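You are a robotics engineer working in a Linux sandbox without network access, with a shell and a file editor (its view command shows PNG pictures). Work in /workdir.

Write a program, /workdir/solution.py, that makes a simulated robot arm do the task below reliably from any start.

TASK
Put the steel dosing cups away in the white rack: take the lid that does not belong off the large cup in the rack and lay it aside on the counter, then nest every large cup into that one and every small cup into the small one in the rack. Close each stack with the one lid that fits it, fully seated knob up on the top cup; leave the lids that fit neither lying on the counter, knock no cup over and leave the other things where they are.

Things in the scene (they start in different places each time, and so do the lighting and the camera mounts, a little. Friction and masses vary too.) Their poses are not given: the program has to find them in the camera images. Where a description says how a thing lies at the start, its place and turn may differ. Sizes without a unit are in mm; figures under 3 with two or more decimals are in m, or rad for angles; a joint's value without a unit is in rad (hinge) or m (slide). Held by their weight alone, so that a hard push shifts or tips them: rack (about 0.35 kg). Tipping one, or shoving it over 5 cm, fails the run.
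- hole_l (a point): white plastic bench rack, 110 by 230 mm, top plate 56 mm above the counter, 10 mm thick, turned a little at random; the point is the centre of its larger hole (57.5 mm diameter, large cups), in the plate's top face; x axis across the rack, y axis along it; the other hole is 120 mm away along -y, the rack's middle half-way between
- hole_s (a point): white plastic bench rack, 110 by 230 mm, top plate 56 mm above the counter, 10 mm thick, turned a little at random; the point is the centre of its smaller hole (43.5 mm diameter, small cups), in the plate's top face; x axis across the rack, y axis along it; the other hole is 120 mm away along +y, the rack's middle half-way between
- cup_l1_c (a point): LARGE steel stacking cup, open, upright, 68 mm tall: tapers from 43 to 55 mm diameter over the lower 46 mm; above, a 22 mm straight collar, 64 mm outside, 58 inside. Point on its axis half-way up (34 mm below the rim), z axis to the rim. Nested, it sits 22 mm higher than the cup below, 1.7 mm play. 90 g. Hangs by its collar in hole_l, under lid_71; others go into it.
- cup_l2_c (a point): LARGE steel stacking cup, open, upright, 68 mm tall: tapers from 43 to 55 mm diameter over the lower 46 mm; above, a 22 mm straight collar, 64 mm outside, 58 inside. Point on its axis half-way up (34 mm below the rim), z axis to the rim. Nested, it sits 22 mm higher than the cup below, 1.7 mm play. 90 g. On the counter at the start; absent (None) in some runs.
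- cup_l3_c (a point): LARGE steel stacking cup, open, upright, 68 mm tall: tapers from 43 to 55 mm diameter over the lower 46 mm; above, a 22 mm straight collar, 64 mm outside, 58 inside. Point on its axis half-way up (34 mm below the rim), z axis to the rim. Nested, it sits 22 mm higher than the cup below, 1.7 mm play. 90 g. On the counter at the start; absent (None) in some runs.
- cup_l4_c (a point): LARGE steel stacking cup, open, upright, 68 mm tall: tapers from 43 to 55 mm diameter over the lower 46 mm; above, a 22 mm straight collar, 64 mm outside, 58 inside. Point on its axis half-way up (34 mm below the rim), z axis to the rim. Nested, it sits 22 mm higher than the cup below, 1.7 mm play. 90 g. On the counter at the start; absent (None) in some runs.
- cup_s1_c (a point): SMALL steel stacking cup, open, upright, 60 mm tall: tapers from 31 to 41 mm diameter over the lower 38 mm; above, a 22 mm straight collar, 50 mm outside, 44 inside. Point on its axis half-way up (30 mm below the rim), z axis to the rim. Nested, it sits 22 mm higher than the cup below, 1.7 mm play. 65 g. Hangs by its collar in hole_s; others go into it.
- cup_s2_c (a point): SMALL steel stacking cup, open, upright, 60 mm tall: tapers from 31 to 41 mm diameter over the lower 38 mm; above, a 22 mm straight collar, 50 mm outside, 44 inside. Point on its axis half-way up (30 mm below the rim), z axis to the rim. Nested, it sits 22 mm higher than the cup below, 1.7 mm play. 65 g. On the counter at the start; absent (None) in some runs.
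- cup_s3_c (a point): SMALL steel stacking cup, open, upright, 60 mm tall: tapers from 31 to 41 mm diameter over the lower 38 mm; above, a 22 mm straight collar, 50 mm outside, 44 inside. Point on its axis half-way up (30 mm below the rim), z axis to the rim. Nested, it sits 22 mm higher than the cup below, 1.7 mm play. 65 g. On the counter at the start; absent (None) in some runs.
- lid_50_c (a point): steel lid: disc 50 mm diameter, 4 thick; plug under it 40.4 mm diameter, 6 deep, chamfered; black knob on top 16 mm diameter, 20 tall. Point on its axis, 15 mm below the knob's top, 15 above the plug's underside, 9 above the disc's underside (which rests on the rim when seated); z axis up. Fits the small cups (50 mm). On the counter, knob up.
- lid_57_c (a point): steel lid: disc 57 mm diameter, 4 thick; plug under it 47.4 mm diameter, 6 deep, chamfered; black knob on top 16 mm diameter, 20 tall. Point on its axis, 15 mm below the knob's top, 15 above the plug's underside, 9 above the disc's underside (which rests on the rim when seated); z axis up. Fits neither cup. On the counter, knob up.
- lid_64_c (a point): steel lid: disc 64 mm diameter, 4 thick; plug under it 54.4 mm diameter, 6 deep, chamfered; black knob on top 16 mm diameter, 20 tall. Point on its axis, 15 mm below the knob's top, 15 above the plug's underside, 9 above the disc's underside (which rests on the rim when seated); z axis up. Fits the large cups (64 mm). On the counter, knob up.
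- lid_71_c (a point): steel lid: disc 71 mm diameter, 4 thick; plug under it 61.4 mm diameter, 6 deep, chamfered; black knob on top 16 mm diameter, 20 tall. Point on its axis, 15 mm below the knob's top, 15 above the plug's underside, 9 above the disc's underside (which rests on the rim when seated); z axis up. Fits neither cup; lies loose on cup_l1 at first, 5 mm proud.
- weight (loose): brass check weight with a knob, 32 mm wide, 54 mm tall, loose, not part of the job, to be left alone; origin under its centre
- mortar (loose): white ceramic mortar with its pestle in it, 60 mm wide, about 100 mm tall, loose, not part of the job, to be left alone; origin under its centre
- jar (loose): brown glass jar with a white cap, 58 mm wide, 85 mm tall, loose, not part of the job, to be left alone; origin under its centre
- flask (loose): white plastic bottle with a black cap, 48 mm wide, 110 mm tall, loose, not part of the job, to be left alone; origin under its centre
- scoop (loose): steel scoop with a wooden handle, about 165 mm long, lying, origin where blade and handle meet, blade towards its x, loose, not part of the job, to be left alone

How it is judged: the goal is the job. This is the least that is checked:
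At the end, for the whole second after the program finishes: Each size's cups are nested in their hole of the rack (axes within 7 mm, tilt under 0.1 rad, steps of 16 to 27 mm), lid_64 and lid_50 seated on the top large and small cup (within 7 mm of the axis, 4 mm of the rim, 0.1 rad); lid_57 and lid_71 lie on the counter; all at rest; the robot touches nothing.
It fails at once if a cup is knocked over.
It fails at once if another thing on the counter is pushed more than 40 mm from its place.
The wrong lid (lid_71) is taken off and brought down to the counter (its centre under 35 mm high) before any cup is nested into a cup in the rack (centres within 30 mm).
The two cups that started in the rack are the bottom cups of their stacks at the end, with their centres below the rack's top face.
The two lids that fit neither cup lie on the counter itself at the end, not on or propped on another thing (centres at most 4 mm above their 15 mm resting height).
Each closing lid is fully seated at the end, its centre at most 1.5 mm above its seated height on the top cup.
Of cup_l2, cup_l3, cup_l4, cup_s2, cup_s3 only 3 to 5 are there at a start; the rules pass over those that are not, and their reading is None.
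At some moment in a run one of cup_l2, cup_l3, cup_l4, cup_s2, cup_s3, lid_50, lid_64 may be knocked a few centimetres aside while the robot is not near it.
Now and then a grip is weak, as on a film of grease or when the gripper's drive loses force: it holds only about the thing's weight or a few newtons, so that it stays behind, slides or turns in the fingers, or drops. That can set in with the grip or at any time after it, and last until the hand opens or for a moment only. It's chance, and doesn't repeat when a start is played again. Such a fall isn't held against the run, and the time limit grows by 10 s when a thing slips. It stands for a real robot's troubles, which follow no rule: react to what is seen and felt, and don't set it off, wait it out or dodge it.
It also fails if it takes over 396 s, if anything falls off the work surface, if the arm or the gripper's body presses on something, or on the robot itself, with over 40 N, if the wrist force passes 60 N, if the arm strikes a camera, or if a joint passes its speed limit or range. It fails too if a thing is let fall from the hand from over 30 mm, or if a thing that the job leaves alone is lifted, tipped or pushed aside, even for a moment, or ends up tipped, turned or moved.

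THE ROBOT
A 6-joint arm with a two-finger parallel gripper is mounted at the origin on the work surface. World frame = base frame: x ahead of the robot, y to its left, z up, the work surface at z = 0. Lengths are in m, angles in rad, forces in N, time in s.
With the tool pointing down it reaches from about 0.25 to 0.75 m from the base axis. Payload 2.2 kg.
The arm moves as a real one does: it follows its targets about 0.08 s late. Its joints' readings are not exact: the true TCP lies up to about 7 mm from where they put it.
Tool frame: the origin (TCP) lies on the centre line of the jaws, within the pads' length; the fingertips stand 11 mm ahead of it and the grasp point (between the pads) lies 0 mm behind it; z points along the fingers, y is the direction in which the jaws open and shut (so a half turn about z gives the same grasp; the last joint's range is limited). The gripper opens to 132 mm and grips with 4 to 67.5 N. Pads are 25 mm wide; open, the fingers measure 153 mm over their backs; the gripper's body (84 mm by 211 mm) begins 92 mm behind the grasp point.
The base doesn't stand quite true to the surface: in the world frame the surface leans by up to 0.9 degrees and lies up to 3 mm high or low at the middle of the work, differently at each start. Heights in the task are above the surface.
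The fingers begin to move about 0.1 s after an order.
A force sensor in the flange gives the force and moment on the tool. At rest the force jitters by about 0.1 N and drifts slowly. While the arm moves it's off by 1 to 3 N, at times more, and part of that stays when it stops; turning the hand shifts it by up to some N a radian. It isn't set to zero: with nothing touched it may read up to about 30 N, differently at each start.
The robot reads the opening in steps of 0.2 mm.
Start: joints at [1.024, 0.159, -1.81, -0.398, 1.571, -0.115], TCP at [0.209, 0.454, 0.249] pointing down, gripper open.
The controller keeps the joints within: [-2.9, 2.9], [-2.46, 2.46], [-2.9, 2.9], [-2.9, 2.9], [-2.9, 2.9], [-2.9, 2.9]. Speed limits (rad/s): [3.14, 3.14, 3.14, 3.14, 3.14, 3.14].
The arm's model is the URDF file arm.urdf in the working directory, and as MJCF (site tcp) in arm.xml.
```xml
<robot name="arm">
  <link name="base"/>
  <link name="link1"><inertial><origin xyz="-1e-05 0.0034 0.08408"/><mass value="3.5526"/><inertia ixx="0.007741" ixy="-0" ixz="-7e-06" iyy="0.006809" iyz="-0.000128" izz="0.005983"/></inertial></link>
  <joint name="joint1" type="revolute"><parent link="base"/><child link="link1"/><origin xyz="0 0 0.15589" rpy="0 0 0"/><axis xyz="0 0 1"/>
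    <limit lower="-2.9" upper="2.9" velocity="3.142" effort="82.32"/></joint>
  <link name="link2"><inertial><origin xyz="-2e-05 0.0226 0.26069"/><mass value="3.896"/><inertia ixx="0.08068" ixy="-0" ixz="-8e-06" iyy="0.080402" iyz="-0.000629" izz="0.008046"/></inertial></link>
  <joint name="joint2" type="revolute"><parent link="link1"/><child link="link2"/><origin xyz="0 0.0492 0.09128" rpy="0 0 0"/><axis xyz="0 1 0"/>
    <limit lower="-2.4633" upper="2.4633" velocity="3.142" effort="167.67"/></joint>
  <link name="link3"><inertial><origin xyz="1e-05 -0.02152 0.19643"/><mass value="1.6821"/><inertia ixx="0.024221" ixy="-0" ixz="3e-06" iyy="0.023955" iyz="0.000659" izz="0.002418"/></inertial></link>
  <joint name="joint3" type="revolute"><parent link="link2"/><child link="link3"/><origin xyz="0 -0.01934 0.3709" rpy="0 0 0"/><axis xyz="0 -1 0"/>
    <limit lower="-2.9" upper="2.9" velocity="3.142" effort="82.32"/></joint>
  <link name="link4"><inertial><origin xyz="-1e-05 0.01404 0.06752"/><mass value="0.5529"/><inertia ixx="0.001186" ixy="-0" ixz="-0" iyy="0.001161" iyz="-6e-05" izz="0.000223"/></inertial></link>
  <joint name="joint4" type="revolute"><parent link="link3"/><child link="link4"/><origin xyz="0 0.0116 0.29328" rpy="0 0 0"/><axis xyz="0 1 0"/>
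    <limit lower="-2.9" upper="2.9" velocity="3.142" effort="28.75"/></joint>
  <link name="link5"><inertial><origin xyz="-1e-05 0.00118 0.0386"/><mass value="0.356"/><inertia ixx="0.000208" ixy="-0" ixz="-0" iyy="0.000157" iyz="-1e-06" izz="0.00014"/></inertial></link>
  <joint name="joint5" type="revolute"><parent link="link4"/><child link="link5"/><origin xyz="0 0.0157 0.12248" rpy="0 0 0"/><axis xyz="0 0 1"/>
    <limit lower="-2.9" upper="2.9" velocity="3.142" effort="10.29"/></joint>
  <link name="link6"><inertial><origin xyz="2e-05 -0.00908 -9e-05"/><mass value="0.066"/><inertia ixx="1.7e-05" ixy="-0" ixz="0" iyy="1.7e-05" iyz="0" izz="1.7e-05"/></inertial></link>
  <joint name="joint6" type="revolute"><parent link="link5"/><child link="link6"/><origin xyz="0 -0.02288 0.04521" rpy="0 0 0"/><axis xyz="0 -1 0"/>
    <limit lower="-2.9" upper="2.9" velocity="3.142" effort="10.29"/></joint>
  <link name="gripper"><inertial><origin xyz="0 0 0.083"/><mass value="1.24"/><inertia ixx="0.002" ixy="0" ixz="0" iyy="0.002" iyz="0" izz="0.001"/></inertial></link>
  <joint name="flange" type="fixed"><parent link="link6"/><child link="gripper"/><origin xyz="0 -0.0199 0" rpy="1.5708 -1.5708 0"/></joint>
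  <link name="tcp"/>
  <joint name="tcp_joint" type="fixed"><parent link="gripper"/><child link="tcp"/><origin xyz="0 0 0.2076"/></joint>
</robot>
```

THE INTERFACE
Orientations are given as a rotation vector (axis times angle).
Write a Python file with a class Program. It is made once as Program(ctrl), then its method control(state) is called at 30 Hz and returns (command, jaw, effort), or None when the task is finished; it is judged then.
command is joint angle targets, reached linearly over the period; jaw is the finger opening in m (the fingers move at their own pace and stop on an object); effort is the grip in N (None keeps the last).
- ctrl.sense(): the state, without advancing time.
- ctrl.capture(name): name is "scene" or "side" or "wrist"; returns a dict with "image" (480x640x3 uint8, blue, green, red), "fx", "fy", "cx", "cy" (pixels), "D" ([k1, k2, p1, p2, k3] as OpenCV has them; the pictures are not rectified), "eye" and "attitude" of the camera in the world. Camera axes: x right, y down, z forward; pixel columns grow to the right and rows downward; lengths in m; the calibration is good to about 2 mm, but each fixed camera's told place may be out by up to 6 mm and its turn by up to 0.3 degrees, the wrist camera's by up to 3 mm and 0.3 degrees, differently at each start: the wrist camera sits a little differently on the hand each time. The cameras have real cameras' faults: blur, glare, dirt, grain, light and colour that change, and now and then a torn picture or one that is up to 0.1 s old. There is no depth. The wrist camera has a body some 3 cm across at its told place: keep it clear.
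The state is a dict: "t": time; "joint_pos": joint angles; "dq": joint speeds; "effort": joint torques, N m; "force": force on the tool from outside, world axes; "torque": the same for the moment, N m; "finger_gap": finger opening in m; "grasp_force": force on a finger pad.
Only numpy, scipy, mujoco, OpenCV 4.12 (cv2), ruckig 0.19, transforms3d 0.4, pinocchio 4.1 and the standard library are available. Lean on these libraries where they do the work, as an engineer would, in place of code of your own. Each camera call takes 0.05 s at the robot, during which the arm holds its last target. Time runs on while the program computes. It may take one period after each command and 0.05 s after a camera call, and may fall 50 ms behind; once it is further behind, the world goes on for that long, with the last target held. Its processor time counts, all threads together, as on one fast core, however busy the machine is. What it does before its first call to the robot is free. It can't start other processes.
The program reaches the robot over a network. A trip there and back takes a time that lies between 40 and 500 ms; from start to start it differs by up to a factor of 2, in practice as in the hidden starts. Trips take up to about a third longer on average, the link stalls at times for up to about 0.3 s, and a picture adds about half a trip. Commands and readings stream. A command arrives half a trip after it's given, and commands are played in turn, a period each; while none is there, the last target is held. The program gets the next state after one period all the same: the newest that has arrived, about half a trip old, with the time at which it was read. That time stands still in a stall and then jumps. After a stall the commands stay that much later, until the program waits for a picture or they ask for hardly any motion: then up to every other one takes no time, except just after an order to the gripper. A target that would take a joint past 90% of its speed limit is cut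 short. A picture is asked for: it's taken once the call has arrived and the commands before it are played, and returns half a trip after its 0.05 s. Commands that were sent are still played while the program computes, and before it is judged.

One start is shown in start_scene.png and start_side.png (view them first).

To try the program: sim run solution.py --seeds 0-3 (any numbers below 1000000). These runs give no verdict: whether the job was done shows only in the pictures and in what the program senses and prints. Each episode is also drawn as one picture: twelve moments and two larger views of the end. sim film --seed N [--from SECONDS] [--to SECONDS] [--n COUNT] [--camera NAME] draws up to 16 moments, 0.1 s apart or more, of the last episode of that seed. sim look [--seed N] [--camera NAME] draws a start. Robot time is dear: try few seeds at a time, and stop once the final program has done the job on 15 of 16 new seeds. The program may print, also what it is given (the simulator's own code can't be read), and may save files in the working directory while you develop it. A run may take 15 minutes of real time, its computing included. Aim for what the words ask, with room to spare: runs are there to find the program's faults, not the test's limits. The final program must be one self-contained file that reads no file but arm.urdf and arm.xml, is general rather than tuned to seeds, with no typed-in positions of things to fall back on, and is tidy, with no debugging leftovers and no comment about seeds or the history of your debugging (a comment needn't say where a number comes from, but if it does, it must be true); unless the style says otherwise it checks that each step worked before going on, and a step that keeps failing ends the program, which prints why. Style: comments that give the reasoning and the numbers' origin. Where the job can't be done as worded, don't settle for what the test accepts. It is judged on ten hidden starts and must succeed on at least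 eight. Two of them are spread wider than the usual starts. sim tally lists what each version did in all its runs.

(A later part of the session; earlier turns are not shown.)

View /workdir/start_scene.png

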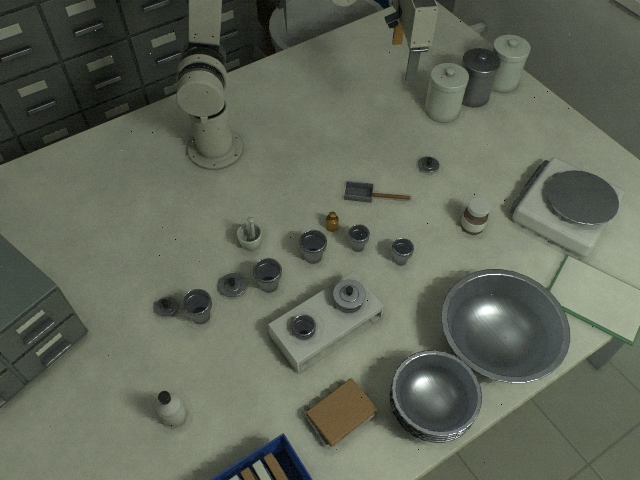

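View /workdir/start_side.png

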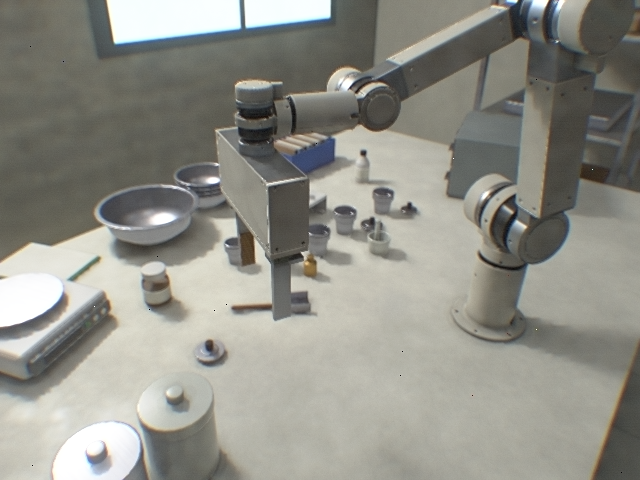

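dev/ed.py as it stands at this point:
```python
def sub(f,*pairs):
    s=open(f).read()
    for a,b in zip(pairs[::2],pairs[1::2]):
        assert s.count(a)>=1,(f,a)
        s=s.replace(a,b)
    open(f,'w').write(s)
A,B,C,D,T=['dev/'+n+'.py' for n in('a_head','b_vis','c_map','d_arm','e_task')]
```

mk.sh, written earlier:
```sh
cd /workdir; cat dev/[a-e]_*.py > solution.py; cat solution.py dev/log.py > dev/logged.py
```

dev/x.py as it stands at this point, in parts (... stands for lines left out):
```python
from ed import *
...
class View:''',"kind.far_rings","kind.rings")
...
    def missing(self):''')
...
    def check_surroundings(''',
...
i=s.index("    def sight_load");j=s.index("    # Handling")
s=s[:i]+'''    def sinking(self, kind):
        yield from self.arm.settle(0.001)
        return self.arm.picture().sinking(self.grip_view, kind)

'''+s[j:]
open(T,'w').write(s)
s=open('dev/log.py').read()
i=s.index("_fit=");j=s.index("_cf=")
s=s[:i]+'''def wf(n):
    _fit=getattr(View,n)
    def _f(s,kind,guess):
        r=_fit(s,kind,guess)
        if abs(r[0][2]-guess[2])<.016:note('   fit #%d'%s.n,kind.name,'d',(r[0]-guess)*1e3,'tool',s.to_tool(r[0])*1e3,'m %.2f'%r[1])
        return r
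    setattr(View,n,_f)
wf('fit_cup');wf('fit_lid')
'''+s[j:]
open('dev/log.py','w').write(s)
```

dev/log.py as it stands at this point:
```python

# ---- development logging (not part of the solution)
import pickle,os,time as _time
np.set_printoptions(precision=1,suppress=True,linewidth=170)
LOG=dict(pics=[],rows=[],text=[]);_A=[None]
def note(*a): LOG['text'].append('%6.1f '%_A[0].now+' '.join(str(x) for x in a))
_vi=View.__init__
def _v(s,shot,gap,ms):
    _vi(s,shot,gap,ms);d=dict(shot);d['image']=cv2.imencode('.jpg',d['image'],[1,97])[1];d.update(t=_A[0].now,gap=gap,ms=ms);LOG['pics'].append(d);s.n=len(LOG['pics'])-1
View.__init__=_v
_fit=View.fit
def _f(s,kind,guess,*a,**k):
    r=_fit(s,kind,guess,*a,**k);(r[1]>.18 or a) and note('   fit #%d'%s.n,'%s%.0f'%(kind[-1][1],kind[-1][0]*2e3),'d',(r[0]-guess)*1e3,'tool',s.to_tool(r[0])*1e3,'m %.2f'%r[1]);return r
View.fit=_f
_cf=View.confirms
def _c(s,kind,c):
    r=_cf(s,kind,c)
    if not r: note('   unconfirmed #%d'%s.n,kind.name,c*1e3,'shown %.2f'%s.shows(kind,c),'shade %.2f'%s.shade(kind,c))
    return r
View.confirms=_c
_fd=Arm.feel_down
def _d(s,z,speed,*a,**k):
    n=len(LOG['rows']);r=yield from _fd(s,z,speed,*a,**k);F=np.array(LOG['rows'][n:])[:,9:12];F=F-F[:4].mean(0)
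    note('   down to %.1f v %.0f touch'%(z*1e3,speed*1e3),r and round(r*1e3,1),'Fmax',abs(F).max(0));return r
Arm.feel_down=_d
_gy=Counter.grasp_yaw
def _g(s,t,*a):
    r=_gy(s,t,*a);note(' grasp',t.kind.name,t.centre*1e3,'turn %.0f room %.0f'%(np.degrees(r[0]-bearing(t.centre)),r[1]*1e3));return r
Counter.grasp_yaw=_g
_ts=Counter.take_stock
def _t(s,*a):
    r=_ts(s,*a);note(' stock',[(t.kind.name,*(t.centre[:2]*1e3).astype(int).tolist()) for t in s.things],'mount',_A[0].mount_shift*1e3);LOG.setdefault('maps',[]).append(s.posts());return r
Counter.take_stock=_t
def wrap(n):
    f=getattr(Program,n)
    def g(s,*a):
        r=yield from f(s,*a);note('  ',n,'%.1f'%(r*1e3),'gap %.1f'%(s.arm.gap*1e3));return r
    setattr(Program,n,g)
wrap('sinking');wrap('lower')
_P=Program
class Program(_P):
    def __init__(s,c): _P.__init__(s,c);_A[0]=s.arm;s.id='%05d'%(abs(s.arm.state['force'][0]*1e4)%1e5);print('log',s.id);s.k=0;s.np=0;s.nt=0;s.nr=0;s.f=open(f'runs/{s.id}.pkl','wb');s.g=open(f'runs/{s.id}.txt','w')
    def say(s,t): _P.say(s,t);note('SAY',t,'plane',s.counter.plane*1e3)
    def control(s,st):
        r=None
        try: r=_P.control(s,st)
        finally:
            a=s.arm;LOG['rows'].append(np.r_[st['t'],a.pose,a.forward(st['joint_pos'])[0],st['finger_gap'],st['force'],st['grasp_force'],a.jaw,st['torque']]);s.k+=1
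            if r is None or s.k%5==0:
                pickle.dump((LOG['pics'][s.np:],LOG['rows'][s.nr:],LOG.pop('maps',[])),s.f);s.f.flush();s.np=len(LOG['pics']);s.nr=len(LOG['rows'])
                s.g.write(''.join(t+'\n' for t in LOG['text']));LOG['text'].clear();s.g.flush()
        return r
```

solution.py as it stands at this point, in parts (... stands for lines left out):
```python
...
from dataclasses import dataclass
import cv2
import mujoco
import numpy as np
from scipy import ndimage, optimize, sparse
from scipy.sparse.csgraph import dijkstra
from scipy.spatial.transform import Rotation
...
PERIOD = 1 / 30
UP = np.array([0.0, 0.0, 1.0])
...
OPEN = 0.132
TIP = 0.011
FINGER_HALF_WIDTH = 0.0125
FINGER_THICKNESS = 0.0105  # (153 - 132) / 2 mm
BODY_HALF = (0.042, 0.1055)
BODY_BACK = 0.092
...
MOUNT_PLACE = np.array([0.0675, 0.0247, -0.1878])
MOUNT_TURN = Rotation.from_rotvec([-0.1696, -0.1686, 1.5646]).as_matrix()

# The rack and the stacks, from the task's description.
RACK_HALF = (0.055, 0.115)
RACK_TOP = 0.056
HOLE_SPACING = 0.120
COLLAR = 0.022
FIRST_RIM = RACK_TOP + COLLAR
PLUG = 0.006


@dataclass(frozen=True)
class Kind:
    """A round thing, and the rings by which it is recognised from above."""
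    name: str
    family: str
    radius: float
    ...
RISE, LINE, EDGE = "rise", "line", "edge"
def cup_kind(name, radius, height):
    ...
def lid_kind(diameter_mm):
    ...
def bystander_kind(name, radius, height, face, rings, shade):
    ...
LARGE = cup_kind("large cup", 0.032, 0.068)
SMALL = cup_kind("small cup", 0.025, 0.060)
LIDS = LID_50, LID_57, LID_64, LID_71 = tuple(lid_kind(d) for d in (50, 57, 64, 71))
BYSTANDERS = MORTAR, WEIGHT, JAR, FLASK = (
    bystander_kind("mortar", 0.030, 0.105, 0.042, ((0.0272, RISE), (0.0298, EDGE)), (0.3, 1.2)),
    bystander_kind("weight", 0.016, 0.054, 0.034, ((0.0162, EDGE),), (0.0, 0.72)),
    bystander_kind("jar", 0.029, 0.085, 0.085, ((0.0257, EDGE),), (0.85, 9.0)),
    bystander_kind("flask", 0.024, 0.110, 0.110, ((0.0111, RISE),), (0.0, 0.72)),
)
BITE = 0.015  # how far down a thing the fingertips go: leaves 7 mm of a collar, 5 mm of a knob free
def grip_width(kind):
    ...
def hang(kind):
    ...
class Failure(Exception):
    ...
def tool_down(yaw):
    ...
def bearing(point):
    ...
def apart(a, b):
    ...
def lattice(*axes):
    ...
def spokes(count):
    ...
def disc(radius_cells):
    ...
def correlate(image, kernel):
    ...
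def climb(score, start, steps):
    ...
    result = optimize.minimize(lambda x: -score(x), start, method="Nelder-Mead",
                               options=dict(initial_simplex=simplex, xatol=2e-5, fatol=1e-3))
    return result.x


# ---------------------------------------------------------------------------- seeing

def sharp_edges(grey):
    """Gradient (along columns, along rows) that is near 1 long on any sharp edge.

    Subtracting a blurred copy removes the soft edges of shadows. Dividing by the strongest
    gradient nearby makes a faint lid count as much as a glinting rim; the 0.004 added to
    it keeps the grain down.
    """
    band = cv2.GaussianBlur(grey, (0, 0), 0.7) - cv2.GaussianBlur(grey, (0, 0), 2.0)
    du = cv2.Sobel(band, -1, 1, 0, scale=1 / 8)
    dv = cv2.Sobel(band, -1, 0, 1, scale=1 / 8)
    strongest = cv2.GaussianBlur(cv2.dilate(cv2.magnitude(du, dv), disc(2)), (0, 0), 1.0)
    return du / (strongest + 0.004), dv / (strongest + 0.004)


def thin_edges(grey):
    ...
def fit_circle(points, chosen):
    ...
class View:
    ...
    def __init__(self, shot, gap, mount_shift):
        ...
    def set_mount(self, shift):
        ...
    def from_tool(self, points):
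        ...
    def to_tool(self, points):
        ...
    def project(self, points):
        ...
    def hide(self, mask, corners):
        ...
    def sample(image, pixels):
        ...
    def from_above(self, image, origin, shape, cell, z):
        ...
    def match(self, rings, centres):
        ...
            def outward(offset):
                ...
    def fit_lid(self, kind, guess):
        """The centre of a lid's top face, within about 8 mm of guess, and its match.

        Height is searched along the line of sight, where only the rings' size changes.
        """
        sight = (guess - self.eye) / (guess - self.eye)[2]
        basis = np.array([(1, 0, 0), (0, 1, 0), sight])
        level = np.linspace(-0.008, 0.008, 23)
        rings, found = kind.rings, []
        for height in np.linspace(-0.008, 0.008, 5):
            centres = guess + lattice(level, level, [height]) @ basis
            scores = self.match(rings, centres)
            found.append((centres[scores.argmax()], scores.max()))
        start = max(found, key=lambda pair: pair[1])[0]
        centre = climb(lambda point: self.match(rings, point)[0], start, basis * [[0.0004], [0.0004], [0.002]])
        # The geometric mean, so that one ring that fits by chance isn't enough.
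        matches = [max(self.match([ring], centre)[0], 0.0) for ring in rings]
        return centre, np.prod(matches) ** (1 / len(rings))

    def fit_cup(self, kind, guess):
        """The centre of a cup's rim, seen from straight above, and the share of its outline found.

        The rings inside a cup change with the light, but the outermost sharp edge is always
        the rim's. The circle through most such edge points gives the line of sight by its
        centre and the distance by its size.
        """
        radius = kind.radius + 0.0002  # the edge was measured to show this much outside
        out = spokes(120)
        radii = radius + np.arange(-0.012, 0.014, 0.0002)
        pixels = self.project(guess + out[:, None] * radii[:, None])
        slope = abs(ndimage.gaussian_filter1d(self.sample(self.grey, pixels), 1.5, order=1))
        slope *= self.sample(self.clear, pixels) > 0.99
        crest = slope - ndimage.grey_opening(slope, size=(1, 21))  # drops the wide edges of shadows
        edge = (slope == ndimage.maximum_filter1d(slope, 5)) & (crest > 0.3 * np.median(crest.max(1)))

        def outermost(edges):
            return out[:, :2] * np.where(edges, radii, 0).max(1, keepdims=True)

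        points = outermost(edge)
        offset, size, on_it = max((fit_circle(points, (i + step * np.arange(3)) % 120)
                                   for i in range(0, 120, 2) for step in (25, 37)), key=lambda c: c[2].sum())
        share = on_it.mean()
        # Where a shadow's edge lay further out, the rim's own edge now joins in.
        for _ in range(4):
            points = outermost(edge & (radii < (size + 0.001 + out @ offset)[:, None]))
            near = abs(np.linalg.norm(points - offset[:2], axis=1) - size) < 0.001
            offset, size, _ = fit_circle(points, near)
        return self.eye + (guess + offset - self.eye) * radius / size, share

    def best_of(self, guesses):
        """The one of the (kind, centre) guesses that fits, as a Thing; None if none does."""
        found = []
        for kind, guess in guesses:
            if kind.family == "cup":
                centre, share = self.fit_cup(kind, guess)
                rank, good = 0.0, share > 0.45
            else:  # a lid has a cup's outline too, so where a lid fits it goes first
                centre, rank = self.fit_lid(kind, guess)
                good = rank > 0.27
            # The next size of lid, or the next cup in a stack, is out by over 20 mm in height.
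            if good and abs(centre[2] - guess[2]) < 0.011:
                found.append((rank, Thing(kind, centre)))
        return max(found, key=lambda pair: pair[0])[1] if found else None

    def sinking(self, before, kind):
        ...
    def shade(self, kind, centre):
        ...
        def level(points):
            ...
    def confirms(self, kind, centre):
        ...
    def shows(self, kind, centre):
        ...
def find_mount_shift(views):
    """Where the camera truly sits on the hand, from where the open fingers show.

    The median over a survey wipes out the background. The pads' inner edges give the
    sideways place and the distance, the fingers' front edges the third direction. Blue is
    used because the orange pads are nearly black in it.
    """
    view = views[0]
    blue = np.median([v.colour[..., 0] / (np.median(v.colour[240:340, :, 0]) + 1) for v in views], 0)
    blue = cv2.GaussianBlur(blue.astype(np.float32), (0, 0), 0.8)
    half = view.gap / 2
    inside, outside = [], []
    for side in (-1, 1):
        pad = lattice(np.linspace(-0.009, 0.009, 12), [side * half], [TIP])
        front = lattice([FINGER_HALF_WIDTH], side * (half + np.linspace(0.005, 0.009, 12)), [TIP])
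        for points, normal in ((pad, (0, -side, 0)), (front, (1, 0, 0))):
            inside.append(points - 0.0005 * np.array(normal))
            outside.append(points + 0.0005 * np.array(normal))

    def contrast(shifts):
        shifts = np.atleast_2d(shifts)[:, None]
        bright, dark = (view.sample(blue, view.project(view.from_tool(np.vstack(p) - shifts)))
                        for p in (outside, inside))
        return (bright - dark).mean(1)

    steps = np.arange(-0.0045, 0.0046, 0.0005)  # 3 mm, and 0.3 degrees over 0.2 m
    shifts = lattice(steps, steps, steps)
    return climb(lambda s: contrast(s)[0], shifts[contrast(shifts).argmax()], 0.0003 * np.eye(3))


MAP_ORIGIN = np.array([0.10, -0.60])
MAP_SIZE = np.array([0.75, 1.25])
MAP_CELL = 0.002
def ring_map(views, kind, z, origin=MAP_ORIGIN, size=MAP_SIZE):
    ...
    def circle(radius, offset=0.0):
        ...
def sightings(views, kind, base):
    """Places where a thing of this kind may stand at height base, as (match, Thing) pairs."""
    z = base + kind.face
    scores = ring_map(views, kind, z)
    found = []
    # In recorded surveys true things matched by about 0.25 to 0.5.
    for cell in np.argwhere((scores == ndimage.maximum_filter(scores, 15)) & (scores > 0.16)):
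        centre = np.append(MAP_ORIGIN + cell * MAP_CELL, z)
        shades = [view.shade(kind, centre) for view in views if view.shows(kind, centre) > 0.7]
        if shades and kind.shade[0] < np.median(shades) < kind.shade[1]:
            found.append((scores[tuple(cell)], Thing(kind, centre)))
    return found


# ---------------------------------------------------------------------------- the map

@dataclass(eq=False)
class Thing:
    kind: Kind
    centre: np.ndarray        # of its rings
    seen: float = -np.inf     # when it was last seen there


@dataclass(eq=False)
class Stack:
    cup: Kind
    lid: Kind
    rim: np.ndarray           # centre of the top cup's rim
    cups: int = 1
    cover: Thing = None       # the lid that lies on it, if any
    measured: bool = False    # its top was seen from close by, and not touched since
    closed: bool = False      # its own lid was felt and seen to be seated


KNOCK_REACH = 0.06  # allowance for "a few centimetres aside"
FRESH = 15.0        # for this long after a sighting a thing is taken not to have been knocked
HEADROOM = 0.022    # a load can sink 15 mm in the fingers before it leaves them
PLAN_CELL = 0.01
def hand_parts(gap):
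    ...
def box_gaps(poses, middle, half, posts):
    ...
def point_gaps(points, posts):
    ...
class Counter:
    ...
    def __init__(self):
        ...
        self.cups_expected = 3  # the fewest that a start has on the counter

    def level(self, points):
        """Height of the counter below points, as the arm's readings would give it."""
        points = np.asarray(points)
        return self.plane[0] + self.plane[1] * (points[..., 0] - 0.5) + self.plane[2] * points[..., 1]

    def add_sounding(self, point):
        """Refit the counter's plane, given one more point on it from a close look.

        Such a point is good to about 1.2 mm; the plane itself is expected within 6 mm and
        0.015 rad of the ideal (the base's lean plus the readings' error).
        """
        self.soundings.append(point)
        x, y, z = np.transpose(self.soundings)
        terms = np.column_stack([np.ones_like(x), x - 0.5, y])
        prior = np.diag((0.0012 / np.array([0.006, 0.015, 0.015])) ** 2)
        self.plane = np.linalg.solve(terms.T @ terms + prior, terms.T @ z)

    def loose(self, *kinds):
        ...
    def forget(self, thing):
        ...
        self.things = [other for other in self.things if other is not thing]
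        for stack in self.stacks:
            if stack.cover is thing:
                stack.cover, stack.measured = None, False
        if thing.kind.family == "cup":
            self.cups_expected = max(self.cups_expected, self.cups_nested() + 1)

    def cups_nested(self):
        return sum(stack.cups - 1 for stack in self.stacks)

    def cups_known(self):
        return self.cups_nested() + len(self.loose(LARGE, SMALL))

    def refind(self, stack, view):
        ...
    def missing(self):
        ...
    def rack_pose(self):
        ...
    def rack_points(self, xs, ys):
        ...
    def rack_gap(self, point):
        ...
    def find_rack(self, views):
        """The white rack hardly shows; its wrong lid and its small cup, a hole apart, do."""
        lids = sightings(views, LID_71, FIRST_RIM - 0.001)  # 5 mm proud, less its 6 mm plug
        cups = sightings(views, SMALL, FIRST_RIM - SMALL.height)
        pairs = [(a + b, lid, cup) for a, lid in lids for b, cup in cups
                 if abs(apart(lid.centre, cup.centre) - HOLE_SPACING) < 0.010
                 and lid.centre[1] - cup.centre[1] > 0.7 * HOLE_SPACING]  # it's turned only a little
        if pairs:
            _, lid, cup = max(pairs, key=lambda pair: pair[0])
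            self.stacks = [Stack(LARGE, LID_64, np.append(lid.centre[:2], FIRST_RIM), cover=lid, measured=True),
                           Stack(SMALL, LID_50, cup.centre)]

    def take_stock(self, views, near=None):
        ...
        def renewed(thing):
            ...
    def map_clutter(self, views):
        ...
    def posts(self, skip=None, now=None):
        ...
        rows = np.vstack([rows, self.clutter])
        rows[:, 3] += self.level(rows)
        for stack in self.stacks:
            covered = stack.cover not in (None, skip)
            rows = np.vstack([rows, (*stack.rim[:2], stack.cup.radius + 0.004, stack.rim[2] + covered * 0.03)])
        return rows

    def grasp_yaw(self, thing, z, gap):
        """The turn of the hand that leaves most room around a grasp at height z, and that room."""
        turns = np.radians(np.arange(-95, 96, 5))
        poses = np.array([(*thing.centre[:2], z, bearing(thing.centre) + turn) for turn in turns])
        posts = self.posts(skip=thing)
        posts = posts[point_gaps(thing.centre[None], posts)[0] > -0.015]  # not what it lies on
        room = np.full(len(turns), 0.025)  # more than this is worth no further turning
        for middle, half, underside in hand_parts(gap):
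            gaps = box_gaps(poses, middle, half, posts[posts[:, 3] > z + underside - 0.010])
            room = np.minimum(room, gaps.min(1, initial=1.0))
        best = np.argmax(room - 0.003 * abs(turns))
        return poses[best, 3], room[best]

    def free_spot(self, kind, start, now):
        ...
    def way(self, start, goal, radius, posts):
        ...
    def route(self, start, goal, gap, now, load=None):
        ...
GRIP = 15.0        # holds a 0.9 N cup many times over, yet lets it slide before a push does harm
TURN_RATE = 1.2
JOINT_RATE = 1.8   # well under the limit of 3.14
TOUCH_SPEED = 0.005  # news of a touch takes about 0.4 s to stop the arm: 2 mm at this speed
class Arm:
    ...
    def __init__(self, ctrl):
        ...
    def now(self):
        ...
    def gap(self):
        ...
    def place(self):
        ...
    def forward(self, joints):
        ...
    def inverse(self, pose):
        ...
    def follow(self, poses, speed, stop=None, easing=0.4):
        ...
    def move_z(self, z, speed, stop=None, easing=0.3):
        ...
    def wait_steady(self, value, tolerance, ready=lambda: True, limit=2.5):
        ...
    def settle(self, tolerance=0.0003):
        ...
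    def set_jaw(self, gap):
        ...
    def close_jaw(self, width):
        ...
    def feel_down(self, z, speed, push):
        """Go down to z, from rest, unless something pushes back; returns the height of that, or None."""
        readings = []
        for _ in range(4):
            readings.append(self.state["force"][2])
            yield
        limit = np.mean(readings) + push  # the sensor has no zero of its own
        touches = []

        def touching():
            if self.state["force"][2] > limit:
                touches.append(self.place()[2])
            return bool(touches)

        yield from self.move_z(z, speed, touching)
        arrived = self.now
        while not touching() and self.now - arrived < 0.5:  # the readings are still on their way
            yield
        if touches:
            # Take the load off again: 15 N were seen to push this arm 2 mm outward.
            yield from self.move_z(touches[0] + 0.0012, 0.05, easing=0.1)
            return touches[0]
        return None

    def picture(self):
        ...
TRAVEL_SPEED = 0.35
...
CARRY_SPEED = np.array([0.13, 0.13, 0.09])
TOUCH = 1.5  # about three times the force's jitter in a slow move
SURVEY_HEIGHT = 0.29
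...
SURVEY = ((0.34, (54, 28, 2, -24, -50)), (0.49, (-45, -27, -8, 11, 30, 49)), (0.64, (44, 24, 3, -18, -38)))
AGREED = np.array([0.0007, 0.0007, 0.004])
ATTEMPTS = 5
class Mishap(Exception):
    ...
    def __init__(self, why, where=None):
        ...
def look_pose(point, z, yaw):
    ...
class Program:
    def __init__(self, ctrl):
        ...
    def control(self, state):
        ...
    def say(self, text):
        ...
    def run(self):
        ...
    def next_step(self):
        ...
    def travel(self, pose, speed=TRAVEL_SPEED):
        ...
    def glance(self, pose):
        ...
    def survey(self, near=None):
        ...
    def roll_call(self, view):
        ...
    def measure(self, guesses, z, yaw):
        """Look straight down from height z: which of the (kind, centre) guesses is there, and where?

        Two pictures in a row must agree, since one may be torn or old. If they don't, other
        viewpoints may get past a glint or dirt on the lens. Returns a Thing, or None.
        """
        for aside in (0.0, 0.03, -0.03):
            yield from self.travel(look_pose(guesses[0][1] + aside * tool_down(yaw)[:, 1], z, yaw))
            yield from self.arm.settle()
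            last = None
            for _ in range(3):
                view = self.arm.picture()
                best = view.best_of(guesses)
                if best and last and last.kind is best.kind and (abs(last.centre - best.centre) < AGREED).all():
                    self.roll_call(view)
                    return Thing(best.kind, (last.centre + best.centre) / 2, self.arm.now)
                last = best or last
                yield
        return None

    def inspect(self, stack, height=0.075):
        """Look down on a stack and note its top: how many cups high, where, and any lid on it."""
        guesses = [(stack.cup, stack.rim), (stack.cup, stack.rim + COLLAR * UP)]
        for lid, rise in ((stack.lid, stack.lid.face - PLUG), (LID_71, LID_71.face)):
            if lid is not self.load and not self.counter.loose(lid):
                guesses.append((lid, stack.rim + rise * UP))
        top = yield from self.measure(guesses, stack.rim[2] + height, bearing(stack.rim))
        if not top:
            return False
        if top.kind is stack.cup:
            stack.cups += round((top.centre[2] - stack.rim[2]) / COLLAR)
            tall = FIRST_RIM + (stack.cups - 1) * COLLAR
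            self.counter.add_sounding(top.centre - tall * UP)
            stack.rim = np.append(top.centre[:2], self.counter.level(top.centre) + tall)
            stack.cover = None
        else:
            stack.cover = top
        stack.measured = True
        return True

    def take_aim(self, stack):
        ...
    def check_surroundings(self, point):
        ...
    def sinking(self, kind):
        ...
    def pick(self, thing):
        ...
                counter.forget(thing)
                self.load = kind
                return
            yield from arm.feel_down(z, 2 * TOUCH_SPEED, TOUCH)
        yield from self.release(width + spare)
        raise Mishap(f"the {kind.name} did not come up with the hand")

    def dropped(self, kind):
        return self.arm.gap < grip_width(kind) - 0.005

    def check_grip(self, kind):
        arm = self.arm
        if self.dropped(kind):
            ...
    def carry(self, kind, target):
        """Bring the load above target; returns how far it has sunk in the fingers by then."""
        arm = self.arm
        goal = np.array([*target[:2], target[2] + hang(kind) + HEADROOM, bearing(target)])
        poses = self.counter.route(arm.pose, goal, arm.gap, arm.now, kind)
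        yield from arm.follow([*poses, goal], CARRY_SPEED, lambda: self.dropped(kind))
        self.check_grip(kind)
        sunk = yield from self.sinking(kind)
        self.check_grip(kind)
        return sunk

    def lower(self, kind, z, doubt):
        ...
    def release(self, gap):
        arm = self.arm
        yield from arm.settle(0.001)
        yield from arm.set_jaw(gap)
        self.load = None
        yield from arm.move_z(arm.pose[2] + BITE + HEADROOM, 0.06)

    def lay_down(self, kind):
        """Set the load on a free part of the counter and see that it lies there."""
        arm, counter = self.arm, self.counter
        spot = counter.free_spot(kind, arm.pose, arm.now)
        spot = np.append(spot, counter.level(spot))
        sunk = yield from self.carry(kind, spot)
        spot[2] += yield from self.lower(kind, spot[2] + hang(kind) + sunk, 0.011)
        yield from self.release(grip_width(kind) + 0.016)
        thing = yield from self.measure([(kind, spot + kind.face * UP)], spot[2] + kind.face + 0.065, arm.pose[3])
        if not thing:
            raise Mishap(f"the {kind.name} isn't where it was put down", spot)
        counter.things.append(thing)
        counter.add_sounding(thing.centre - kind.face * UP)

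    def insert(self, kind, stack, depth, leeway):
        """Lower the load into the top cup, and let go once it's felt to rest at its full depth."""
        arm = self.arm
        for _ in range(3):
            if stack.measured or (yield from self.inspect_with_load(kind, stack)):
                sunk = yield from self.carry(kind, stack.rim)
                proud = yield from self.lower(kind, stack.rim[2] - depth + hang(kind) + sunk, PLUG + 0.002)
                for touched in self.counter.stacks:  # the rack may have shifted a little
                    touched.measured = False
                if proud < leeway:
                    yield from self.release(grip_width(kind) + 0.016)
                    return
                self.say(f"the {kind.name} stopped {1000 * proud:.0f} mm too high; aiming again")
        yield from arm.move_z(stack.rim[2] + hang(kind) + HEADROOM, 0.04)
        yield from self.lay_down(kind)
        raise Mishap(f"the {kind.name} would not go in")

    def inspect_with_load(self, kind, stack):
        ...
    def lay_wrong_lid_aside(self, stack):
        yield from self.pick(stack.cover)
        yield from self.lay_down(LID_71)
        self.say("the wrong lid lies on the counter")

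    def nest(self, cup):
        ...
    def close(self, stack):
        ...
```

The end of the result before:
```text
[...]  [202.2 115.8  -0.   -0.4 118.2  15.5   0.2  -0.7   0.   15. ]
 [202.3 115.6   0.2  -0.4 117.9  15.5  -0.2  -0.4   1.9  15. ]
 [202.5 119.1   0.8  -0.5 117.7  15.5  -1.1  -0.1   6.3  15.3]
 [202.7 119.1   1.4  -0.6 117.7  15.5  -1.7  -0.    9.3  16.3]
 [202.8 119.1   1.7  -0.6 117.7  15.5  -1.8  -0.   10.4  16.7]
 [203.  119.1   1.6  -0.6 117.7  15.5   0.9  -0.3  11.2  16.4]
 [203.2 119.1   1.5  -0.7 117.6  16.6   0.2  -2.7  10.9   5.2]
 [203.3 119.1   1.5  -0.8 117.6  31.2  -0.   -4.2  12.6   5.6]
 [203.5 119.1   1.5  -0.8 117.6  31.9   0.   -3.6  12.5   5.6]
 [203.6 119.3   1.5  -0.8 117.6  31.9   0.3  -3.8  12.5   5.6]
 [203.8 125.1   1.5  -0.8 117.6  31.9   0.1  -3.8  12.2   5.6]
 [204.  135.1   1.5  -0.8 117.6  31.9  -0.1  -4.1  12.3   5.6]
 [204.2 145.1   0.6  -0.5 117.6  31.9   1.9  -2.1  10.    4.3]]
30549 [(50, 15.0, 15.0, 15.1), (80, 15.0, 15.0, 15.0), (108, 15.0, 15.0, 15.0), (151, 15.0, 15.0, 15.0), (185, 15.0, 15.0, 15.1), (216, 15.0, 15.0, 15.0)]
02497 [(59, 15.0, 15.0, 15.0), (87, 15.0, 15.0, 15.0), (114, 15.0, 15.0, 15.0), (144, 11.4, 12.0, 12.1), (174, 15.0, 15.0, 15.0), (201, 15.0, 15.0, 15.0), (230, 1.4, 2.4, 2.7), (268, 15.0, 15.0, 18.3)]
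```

```bash
cd /workdir; cat > dev/x.py <<'E'
from ed import *
sub(B,"[side * half], [TIP])","[side * half], [pad_end])","    half = view.gap / 2\n","    half = view.gap / 2\n    pad_end = TIP - 0.0013  # with this the shifts found in recorded starts average to zero\n",
"def sharp_edges(","""# Distances judged from a thing's size came out this much too long when checked by touch.
RANGE_EXCESS = 1.014


def sharp_edges(""","* radius / size, share","* radius / size / RANGE_EXCESS, share",
"return centre, np.prod","return self.eye + (centre - self.eye) / RANGE_EXCESS, np.prod","np.linspace(-0.008, 0.008, 5)","np.linspace(-0.012, 0.008, 6)",
"< 0.011:\n                found.append((rank,","< 0.014:\n                found.append((rank - abs(centre[2] - guess[2]),")
s=open(C).read()
i=s.index("    def add_sounding");j=s.index("    def loose")
s=s[:i]+'''    def add_sounding(self, point, felt=False):
        """Refit the counter's plane, given one more point on it that was seen or felt.

        A seen height is good to about 1.5 mm, apart from a bias of some 3 mm that all of them
        share; a felt one to 0.6 mm. The plane itself is expected within 6 mm and 0.015 rad of
        the ideal (the base's lean plus the readings' error).
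        """
        self.soundings.append((*point, not felt))
        x, y, z, seen = np.transpose(self.soundings)
        terms = np.column_stack([np.ones_like(x), x - 0.5, y, seen])
        weighted = terms.T / np.where(seen, 0.0015, 0.0006) ** 2
        prior = np.diag(np.array([0.006, 0.015, 0.015, 0.003]) ** -2)
        self.plane = np.linalg.solve(weighted @ terms + prior, weighted @ z)
        for stack in self.stacks:
            stack.rim[2] = self.level(stack.rim) + stack.height()

'''+s[j:]
open(C,'w').write(s)
sub(C,"seen to be seated\n",'''seen to be seated

    def height(self):
        return FIRST_RIM + (self.cups - 1) * COLLAR
''',"sightings(views, LID_71, FIRST_RIM - 0.001)  # 5 mm proud, less its 6 mm plug","sightings(views, LID_71, WRONG_LID_BASE)",
"    def grasp_yaw(",'''    def is_bare(self, point, radius, now):
        return point_gaps(point[None], self.posts(now=now)).min() > radius + 0.015

    def grasp_yaw(''')
sub(A,"PLUG = 0.006\n","PLUG = 0.006\nWRONG_LID_BASE = FIRST_RIM - PLUG + 0.005  # it lies 5 mm proud\n")
sub(D,'''            # Take the load off again: 15 N were seen to push this arm 2 mm outward.
            yield from self.move_z(touches[0] + 0.0012, 0.05, easing=0.1)
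''','''            # Take the load off again, since 15 N were seen to push this arm 2 mm outward.
            # The joints' friction keeps it on unless the target goes well back for a moment.
            yield from self.move_z(touches[0] + 0.005, 0.1, easing=0.1)
            yield from self.move_z(touches[0] + 0.0005, 0.015, easing=0.1)
''')
s=open(T).read()
i=s.index("    def pick(");j=s.index("    def dropped(")
s=s[:i]+'''    def locate(self, thing, yaw):
        found = yield from self.measure([(thing.kind, thing.centre)], thing.centre[2] + 0.065, yaw)
        if not found:
            raise Mishap(f"the {thing.kind.name} doesn't show from close by", thing.centre)
        thing.centre, thing.seen = found.centre, found.seen

    def hover(self, thing, yaw):
        """Bring the fingertips to 8 mm above the top of thing."""
        z = thing.centre[2] - thing.kind.face + thing.kind.height + TIP + 0.008
        yield from self.travel(np.array([*thing.centre[:2], z + 0.017, yaw]), 0.15)
        yield from self.arm.move_z(z, 0.08)
        yield from self.arm.settle(0.001)

    def feel_base(self, lid, yaw):
        """Height of a lid's underside, from a touch on its knob with the shut fingers.

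        Sight gives it only to a few mm, too roughly to feel later whether the lid is seated.
        """
        arm = self.arm
        opening, arm.jaw = arm.jaw, 0.001
        yield from self.hover(lid, yaw)
        touch = yield from arm.feel_down(arm.pose[2] - 0.017, TOUCH_SPEED, TOUCH)
        yield from arm.move_z(arm.pose[2] + HEADROOM, 0.06)
        arm.jaw = opening
        if touch is None:
            raise Mishap(f"the knob of {lid.kind.name} wasn't felt", lid.centre)
        return touch - TIP - lid.kind.height

    def pick(self, thing):
        """Grip a cup by its collar or a lid by its knob, lift it just clear and see that it came."""
        arm, counter, kind = self.arm, self.counter, thing.kind
        yield from self.check_surroundings(thing.centre)
        width = grip_width(kind)
        for spare in (0.020, 0.010):
            yaw, room = counter.grasp_yaw(thing, thing.centre[2] - kind.face + hang(kind), width + spare)
            if room > 0.008:
                break
        arm.jaw = width + spare
        yield from self.locate(thing, yaw)
        support = counter.support(thing)
        if kind.family == "lid":
            base = yield from self.feel_base(thing, yaw)
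            if kind is not LID_71:  # a lid that has to fit must be gripped where the touch left it
                yield from self.locate(thing, yaw)
        else:
            base = thing.centre[2] - kind.face
        if support is not None:
            counter.add_sounding((*thing.centre[:2], base - support), felt=kind.family == "lid")
            if kind.family == "cup":
                base = counter.level(thing.centre) + support
        thing.centre[2] = base + kind.face

        z = base + hang(kind)
        yield from self.hover(thing, yaw)
        if (yield from arm.feel_down(z, 0.025, 3.0)) is not None:
            yield from arm.move_z(z + 0.06, 0.06)
            raise Mishap(f"the fingers met something beside the {kind.name}", thing.centre)
        yield from arm.close_jaw(width)
        if abs(arm.gap - width) < 0.003 and not self.grip_is_weak():
            self.grip_view = arm.picture()
            yield from arm.move_z(z + 0.010, 0.04)
            if (yield from self.sinking(kind)) < 0.002 and not (self.dropped(kind) or self.grip_is_weak()):
                counter.forget(thing)
                self.load = kind
                return
            yield from arm.feel_down(z, 2 * TOUCH_SPEED, 3.0)
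        yield from self.release(width + spare)
        raise Mishap(f"the grip on the {kind.name} didn't hold")

    def grip_is_weak(self):
        return self.arm.state["grasp_force"] < GRIP / 3

'''+s[j:]
i=s.index("        yield from arm.follow([*poses, goal]");j=s.index("        sunk = yield from self.sinking")
s=s[:i]+'''
        def must_stop():
            return self.dropped(kind) or (self.grip_is_weak()
                                          and self.counter.is_bare(arm.pose, kind.radius, arm.now))

        if (yield from arm.follow([*poses, goal], CARRY_SPEED, must_stop)):
            self.check_grip(kind)
            yield from self.put_down(kind, 0.0)  # rather than lift it over anything
            raise Mishap(f"the grip on the {kind.name} went slack on the way")
'''+s[j:]
i=s.index("    def lay_down(");j=s.index("    def insert(")
s=s[:i]+'''    def put_down(self, kind, sunk):
        """Set the load on the counter below the hand and see that it stands there."""
        arm, counter = self.arm, self.counter
        spot = np.append(arm.pose[:2], counter.level(arm.pose))
        proud = yield from self.lower(kind, spot[2] + hang(kind) + sunk, 0.011)
        yield from self.release(grip_width(kind) + 0.016)
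        thing = Thing(kind, spot + kind.face * UP)
        yield from self.locate(thing, arm.pose[3])
        counter.things.append(thing)
        if abs(proud) < 0.008:  # counted as seen only, since the load may have slid a little
            counter.add_sounding(spot + proud * UP)

    def lay_aside(self, kind):
        spot = self.counter.free_spot(kind, self.arm.pose, self.arm.now)
        sunk = yield from self.carry(kind, np.append(spot, self.counter.level(spot)))
        yield from self.put_down(kind, sunk)

'''+s[j:]
open(T,'w').write(s)
sub(T,"self.lay_down(","self.lay_aside(","(0.0, 0.03, -0.03)","(0.0, 0.022, -0.022)",
'''            tall = FIRST_RIM + (stack.cups - 1) * COLLAR
            self.counter.add_sounding(top.centre - tall * UP)
            stack.rim = np.append(top.centre[:2], self.counter.level(top.centre) + tall)
            stack.cover = None
''','''            stack.rim, stack.cover = top.centre.copy(), None
            self.counter.add_sounding(top.centre - stack.height() * UP)
''')
sub(C,"    def cups_nested(",'''    def support(self, thing):
        """Height above the counter of what thing rests on; None if that isn't known exactly."""
        if thing in self.things:
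            return 0.0 if self.rack_gap(thing.centre) > 0 else None
        return WRONG_LID_BASE if thing.kind is LID_71 else None

    def cups_nested(''')
sub('dev/log.py',"wrap('lower')","wrap('lower');wrap('feel_base')")
E
python3 dev/x.py && sh dev/mk.sh && mkdir -p old2 && mv runs/* old2/ && time sim run dev/logged.py --seeds 8-11;  grep -h -E "lower" runs/*.txt | awk '{printf "%s ",$3}'; grep -h -B2 -A2 "feel_base" runs/*.txt|cut -c1-100; grep -h -B2 "closed" runs/*.txt
```

```text
seed 8: ran (271.94 s, 15.05 s of it while the program computed)
  peaks (forces smoothed over 0.04 s; joint_speed as a share of its limit): {'wrist_N': 19.47, 'joint_speed': 0.48}
  printed:
    log 02497
     27.4 s: on the counter: flask, jar, large cup, large cup, lid_50, lid_57, lid_64, mortar, small cup, small cup, weight
     41.6 s: a lid_50 is no longer where it was
     48.1 s: on the counter: flask, jar, large cup, large cup, lid_50, lid_57, lid_64, mortar, small cup, small cup, weight
     80.1 s: the wrong lid lies on the counter
    110.3 s: 2 small cups are stacked
    138.8 s: 3 small cups are stacked
    170.7 s: 2 large cups are stacked
    198.3 s: 3 large cups are stacked
    232.7 s: the large cups are closed with lid_64
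    270.1 s: the small cups are closed with lid_50
    270.1 s: done
seed 9: ran (261.29 s, 14.0 s of it while the program computed)
  peaks (forces smoothed over 0.04 s; joint_speed as a share of its limit): {'wrist_N': 13.97, 'joint_speed': 0.46}
  printed:
    log 56504
     29.2 s: on the counter: flask, jar, large cup, large cup, lid_50, lid_57, lid_64, mortar, small cup, weight
     43.4 s: a lid_64 is no longer where it was
     50.7 s: on the counter: flask, jar, large cup, large cup, lid_50, lid_57, lid_64, mortar, small cup, weight
     84.2 s: the wrong lid lies on the counter
    116.6 s: 2 large cups are stacked
    146.2 s: 3 large cups are stacked
    178.6 s: 2 small cups are stacked
    218.9 s: the large cups are closed with lid_64
    259.4 s: the small cups are closed with lid_50
    259.4 s: done
seed 10: stopped at 175.55 s: the force at the wrist passed 60 N (175.55 s, 12.09 s of it while the program computed)
  peaks (forces smoothed over 0.04 s; joint_speed as a share of its limit): {'wrist_N': 60.28, 'joint_speed': 0.39}
  printed:
    log 37059
     30.6 s: on the counter: flask, jar, large cup, large cup, large cup, lid_50, lid_57, lid_64, mortar, small cup, small cup, weight
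     64.8 s: the grip on the lid_71 didn't hold
     97.7 s: the wrong lid lies on the counter
    132.6 s: 2 large cups are stacked
    166.4 s: 2 small cups are stacked
seed 11: ran (230.78 s, 13.17 s of it while the program computed)
  peaks (forces smoothed over 0.04 s; joint_speed as a share of its limit): {'wrist_N': 12.36, 'joint_speed': 0.48}
  printed:
    log 85181
     26.9 s: on the counter: flask, jar, large cup, lid_50, lid_57, lid_64, mortar, small cup, small cup, weight
     69.1 s: the wrong lid lies on the counter
    100.2 s: 2 small cups are stacked
    126.3 s: 3 small cups are stacked
    159.3 s: 2 large cups are stacked
    193.4 s: the large cups are closed with lid_64
    229.0 s: the small cups are closed with lid_50
    229.0 s: done
seed 8 drawn, picture: /workdir/pics/film_21_8.png
seed 9 drawn, picture: /workdir/pics/film_21_9.png
seed 10 drawn, picture: /workdir/pics/film_21_10.png
seed 11 drawn, picture: /workdir/pics/film_21_11.png
4 run
1.1 -1.4 3.1 -3.5 0.4 0.1 -0.4 3.1 -1.5 -0.5 1.3 0.9 -1.9 1.6 -0.0 -0.1 -0.4 -0.8 -0.4 -1.4 0.2 -0.4   54.7    unconfirmed #24 lid_50 [ 498. -206.   10.] shown 0.67 shade 0.34
  60.1    down to 111.6 v 5 touch 118.5 Fmax [2.6 0.6 9. ]
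  60.7    feel_base 77.5 gap 0.9
  64.1    down to 103.5 v 25 touch None Fmax [0.6 0.9 1.3]
  67.2    sinking 0.0 gap 15.5
--
 203.1    fit #69 lid_64 d [-0.7  1.   3.2] tool [67.  23.5 61.2] m 0.43
 208.3    down to 35.2 v 5 touch 42.5 Fmax [ 2.7  1.6 10.9]
 208.9    feel_base 1.5 gap 0.9
 211.0    fit #70 lid_64 d [-0.1 -0.2  0.9] tool [67.4 25.3 64.7] m 0.44
 211.4    fit #71 lid_64 d [-0.1 -0.2  0.7] tool [67.4 25.3 64.9] m 0.43
--
 240.2    fit #81 lid_50 d [0.9 0.3 5.3] tool [ 67.5  23.8 140.1] m 0.39
 246.3    down to 37.5 v 5 touch 42.8 Fmax [ 2.1  1.6 14.3]
 246.9    feel_base 1.8 gap 0.9
 248.8    fit #82 lid_50 d [-0.1  0.2 -1.7] tool [ 67.6  25.2 142.4] m 0.39
 249.4    fit #83 lid_50 d [-0.2  0.1 -1. ] tool [ 67.6  25.3 141.6] m 0.40
--
  47.5    fit #18 lid_71 d [-0.6 -0.7  2.1] tool [66.9 25.5 62.9] m 0.43
  52.9    down to 111.1 v 5 touch 119.4 Fmax [ 3.7  0.7 11.7]
  53.5    feel_base 78.4 gap 0.9
  57.1    down to 104.4 v 25 touch None Fmax [0.7 0.9 0.7]
  60.9    sinking 7.0 gap 15.1
--
  69.8    fit #23 lid_71 d [-1.6  0.7  1. ] tool [66.  24.  63.7] m 0.45
  75.1    down to 111.3 v 5 touch 119.4 Fmax [ 3.3  0.7 10.4]
  75.8    feel_base 78.4 gap 0.9
  79.3    down to 104.4 v 25 touch None Fmax [0.6 1.1 0.8]
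  83.1    sinking 0.0 gap 15.5
--
  57.0    fit #24 lid_71 d [0.1 0.1 0.7] tool [67.7 24.3 63.8] m 0.45
  62.7    down to 109.8 v 5 touch 116.5 Fmax [3.1 1.2 9.3]
  63.4    feel_base 75.5 gap 0.9
  66.8    down to 101.5 v 25 touch None Fmax [0.6 0.7 1.2]
  70.6    sinking 0.0 gap 15.5
--
 187.1    fit #62 lid_64 d [-0.  -0.6 -0.6] tool [67.8 25.1 65.5] m 0.40
 191.8    down to 31.4 v 5 touch 41.6 Fmax [ 2.5  1.9 14.1]
 192.5    feel_base 0.6 gap 0.9
 194.3    fit #63 lid_64 d [-0.2  0.4 -0.2] tool [67.5 25.  65.6] m 0.43
 195.0    fit #64 lid_64 d [-0.2  0.3 -0.3] tool [67.5 25.  65.7] m 0.41
--
 227.4    fit #74 lid_50 d [ 0.5  0.2 -0.7] tool [68.  24.5 65.1] m 0.43
 231.8    down to 31.3 v 5 touch 44.6 Fmax [ 2.6  2.8 12.9]
 232.5    feel_base 3.6 gap 0.9
 234.8    fit #75 lid_50 d [-0.7  0.7  0.8] tool [66.3 24.5 64.8] m 0.45
 235.4    fit #76 lid_50 d [-0.6  0.7  0.8] tool [66.3 24.5 64.7] m 0.44
--
  43.2    fit #18 lid_71 d [-0.   0.2  2.1] tool [67.5 24.5 62.5] m 0.45
  48.4    down to 111.1 v 5 touch 117.8 Fmax [2.2 0.7 8.3]
  49.1    feel_base 76.8 gap 0.9
  52.4    down to 102.8 v 25 touch None Fmax [1.1 0.8 0.6]
  55.6    sinking 0.0 gap 15.5
--
 164.5    fit #57 lid_64 d [-1.2  2.7 -3.6] tool [68.2 21.7 68.6] m 0.41
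 169.0    down to 28.4 v 5 touch 38.5 Fmax [ 2.1  1.2 10.4]
 169.7    feel_base -2.5 gap 0.9
 171.7    fit #58 lid_64 d [0.1 0.1 0.4] tool [67.4 24.7 65.1] m 0.42
 172.2    fit #59 lid_64 d [0.1 0.1 0.5] tool [67.4 24.7 64.9] m 0.43
--
 200.6    fit #69 lid_50 d [ 0.8  1.3 -0.6] tool [ 68.7  23.7 144.9] m 0.37
 204.9    down to 31.3 v 5 touch 43.8 Fmax [1.6 1.3 6.3]
 205.6    feel_base 2.8 gap 0.9
 207.7    fit #70 lid_50 d [-1.4  1.   1.4] tool [66.2 23.4 79.2] m 0.42
 208.0    fit #71 lid_50 d [-1.4  1.   1.4] tool [66.2 23.3 79.3] m 0.43
 232.7    fit #76 large cup d [-0.2  0.   3.2] tool [67.3 24.6 71.9] m 0.68
 232.7    fit #76 lid_64 d [-0.3 -0.   1.8] tool [67.2 24.7 69.3] m 0.45
 232.7 SAY the large cups are closed with lid_64 plane [0.5 0.6 3.1 1.1]
--
 270.1    fit #88 small cup d [-0.1  0.2  5.2] tool [67.1 24.9 70.8] m 0.83
 270.1    fit #88 lid_50 d [-1.2 -0.4  0. ] tool [66.2 25.5 71.9] m 0.42
 270.1 SAY the small cups are closed with lid_50 plane [1.2 2.  0.6 0.6]
--
 218.9    fit #69 large cup d [0.3 0.  4.9] tool [67.7 24.9 70. ] m 0.57
 218.9    fit #69 lid_64 d [-0.2  0.9  1.2] tool [67.5 23.9 69.8] m 0.43
 218.9 SAY the large cups are closed with lid_64 plane [  2.1 -11.1 -11.2   0.1]
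--
 259.4    fit #81 small cup d [-0.1  0.1  5.4] tool [67.4 24.6 69.6] m 0.70
 259.4    fit #81 lid_50 d [-0.5  0.5  1.6] tool [67.  24.2 69.3] m 0.38
 259.4 SAY the small cups are closed with lid_50 plane [ 0.9 -8.8 -7.   1. ]
--
 193.4    fit #64 large cup d [-0.5  0.   4.5] tool [66.7 24.7 71.3] m 0.71
 193.4    fit #64 lid_64 d [-0.6  0.2  2. ] tool [66.7 24.6 69.9] m 0.47
 193.4 SAY the large cups are closed with lid_64 plane [-0.9  8.  -2.5  1.6]
--
 229.0    fit #76 small cup d [-0.1 -0.1  4.2] tool [67.3 24.9 70.8] m 0.78
 229.0    fit #76 lid_50 d [-0.4 -0.2  2.7] tool [67.1 25.  68.3] m 0.40
 229.0 SAY the small cups are closed with lid_50 plane [-0.4  9.3 -4.3  1. ]

real	9m38.931s
user	0m0.023s
sys	0m0.012s
```

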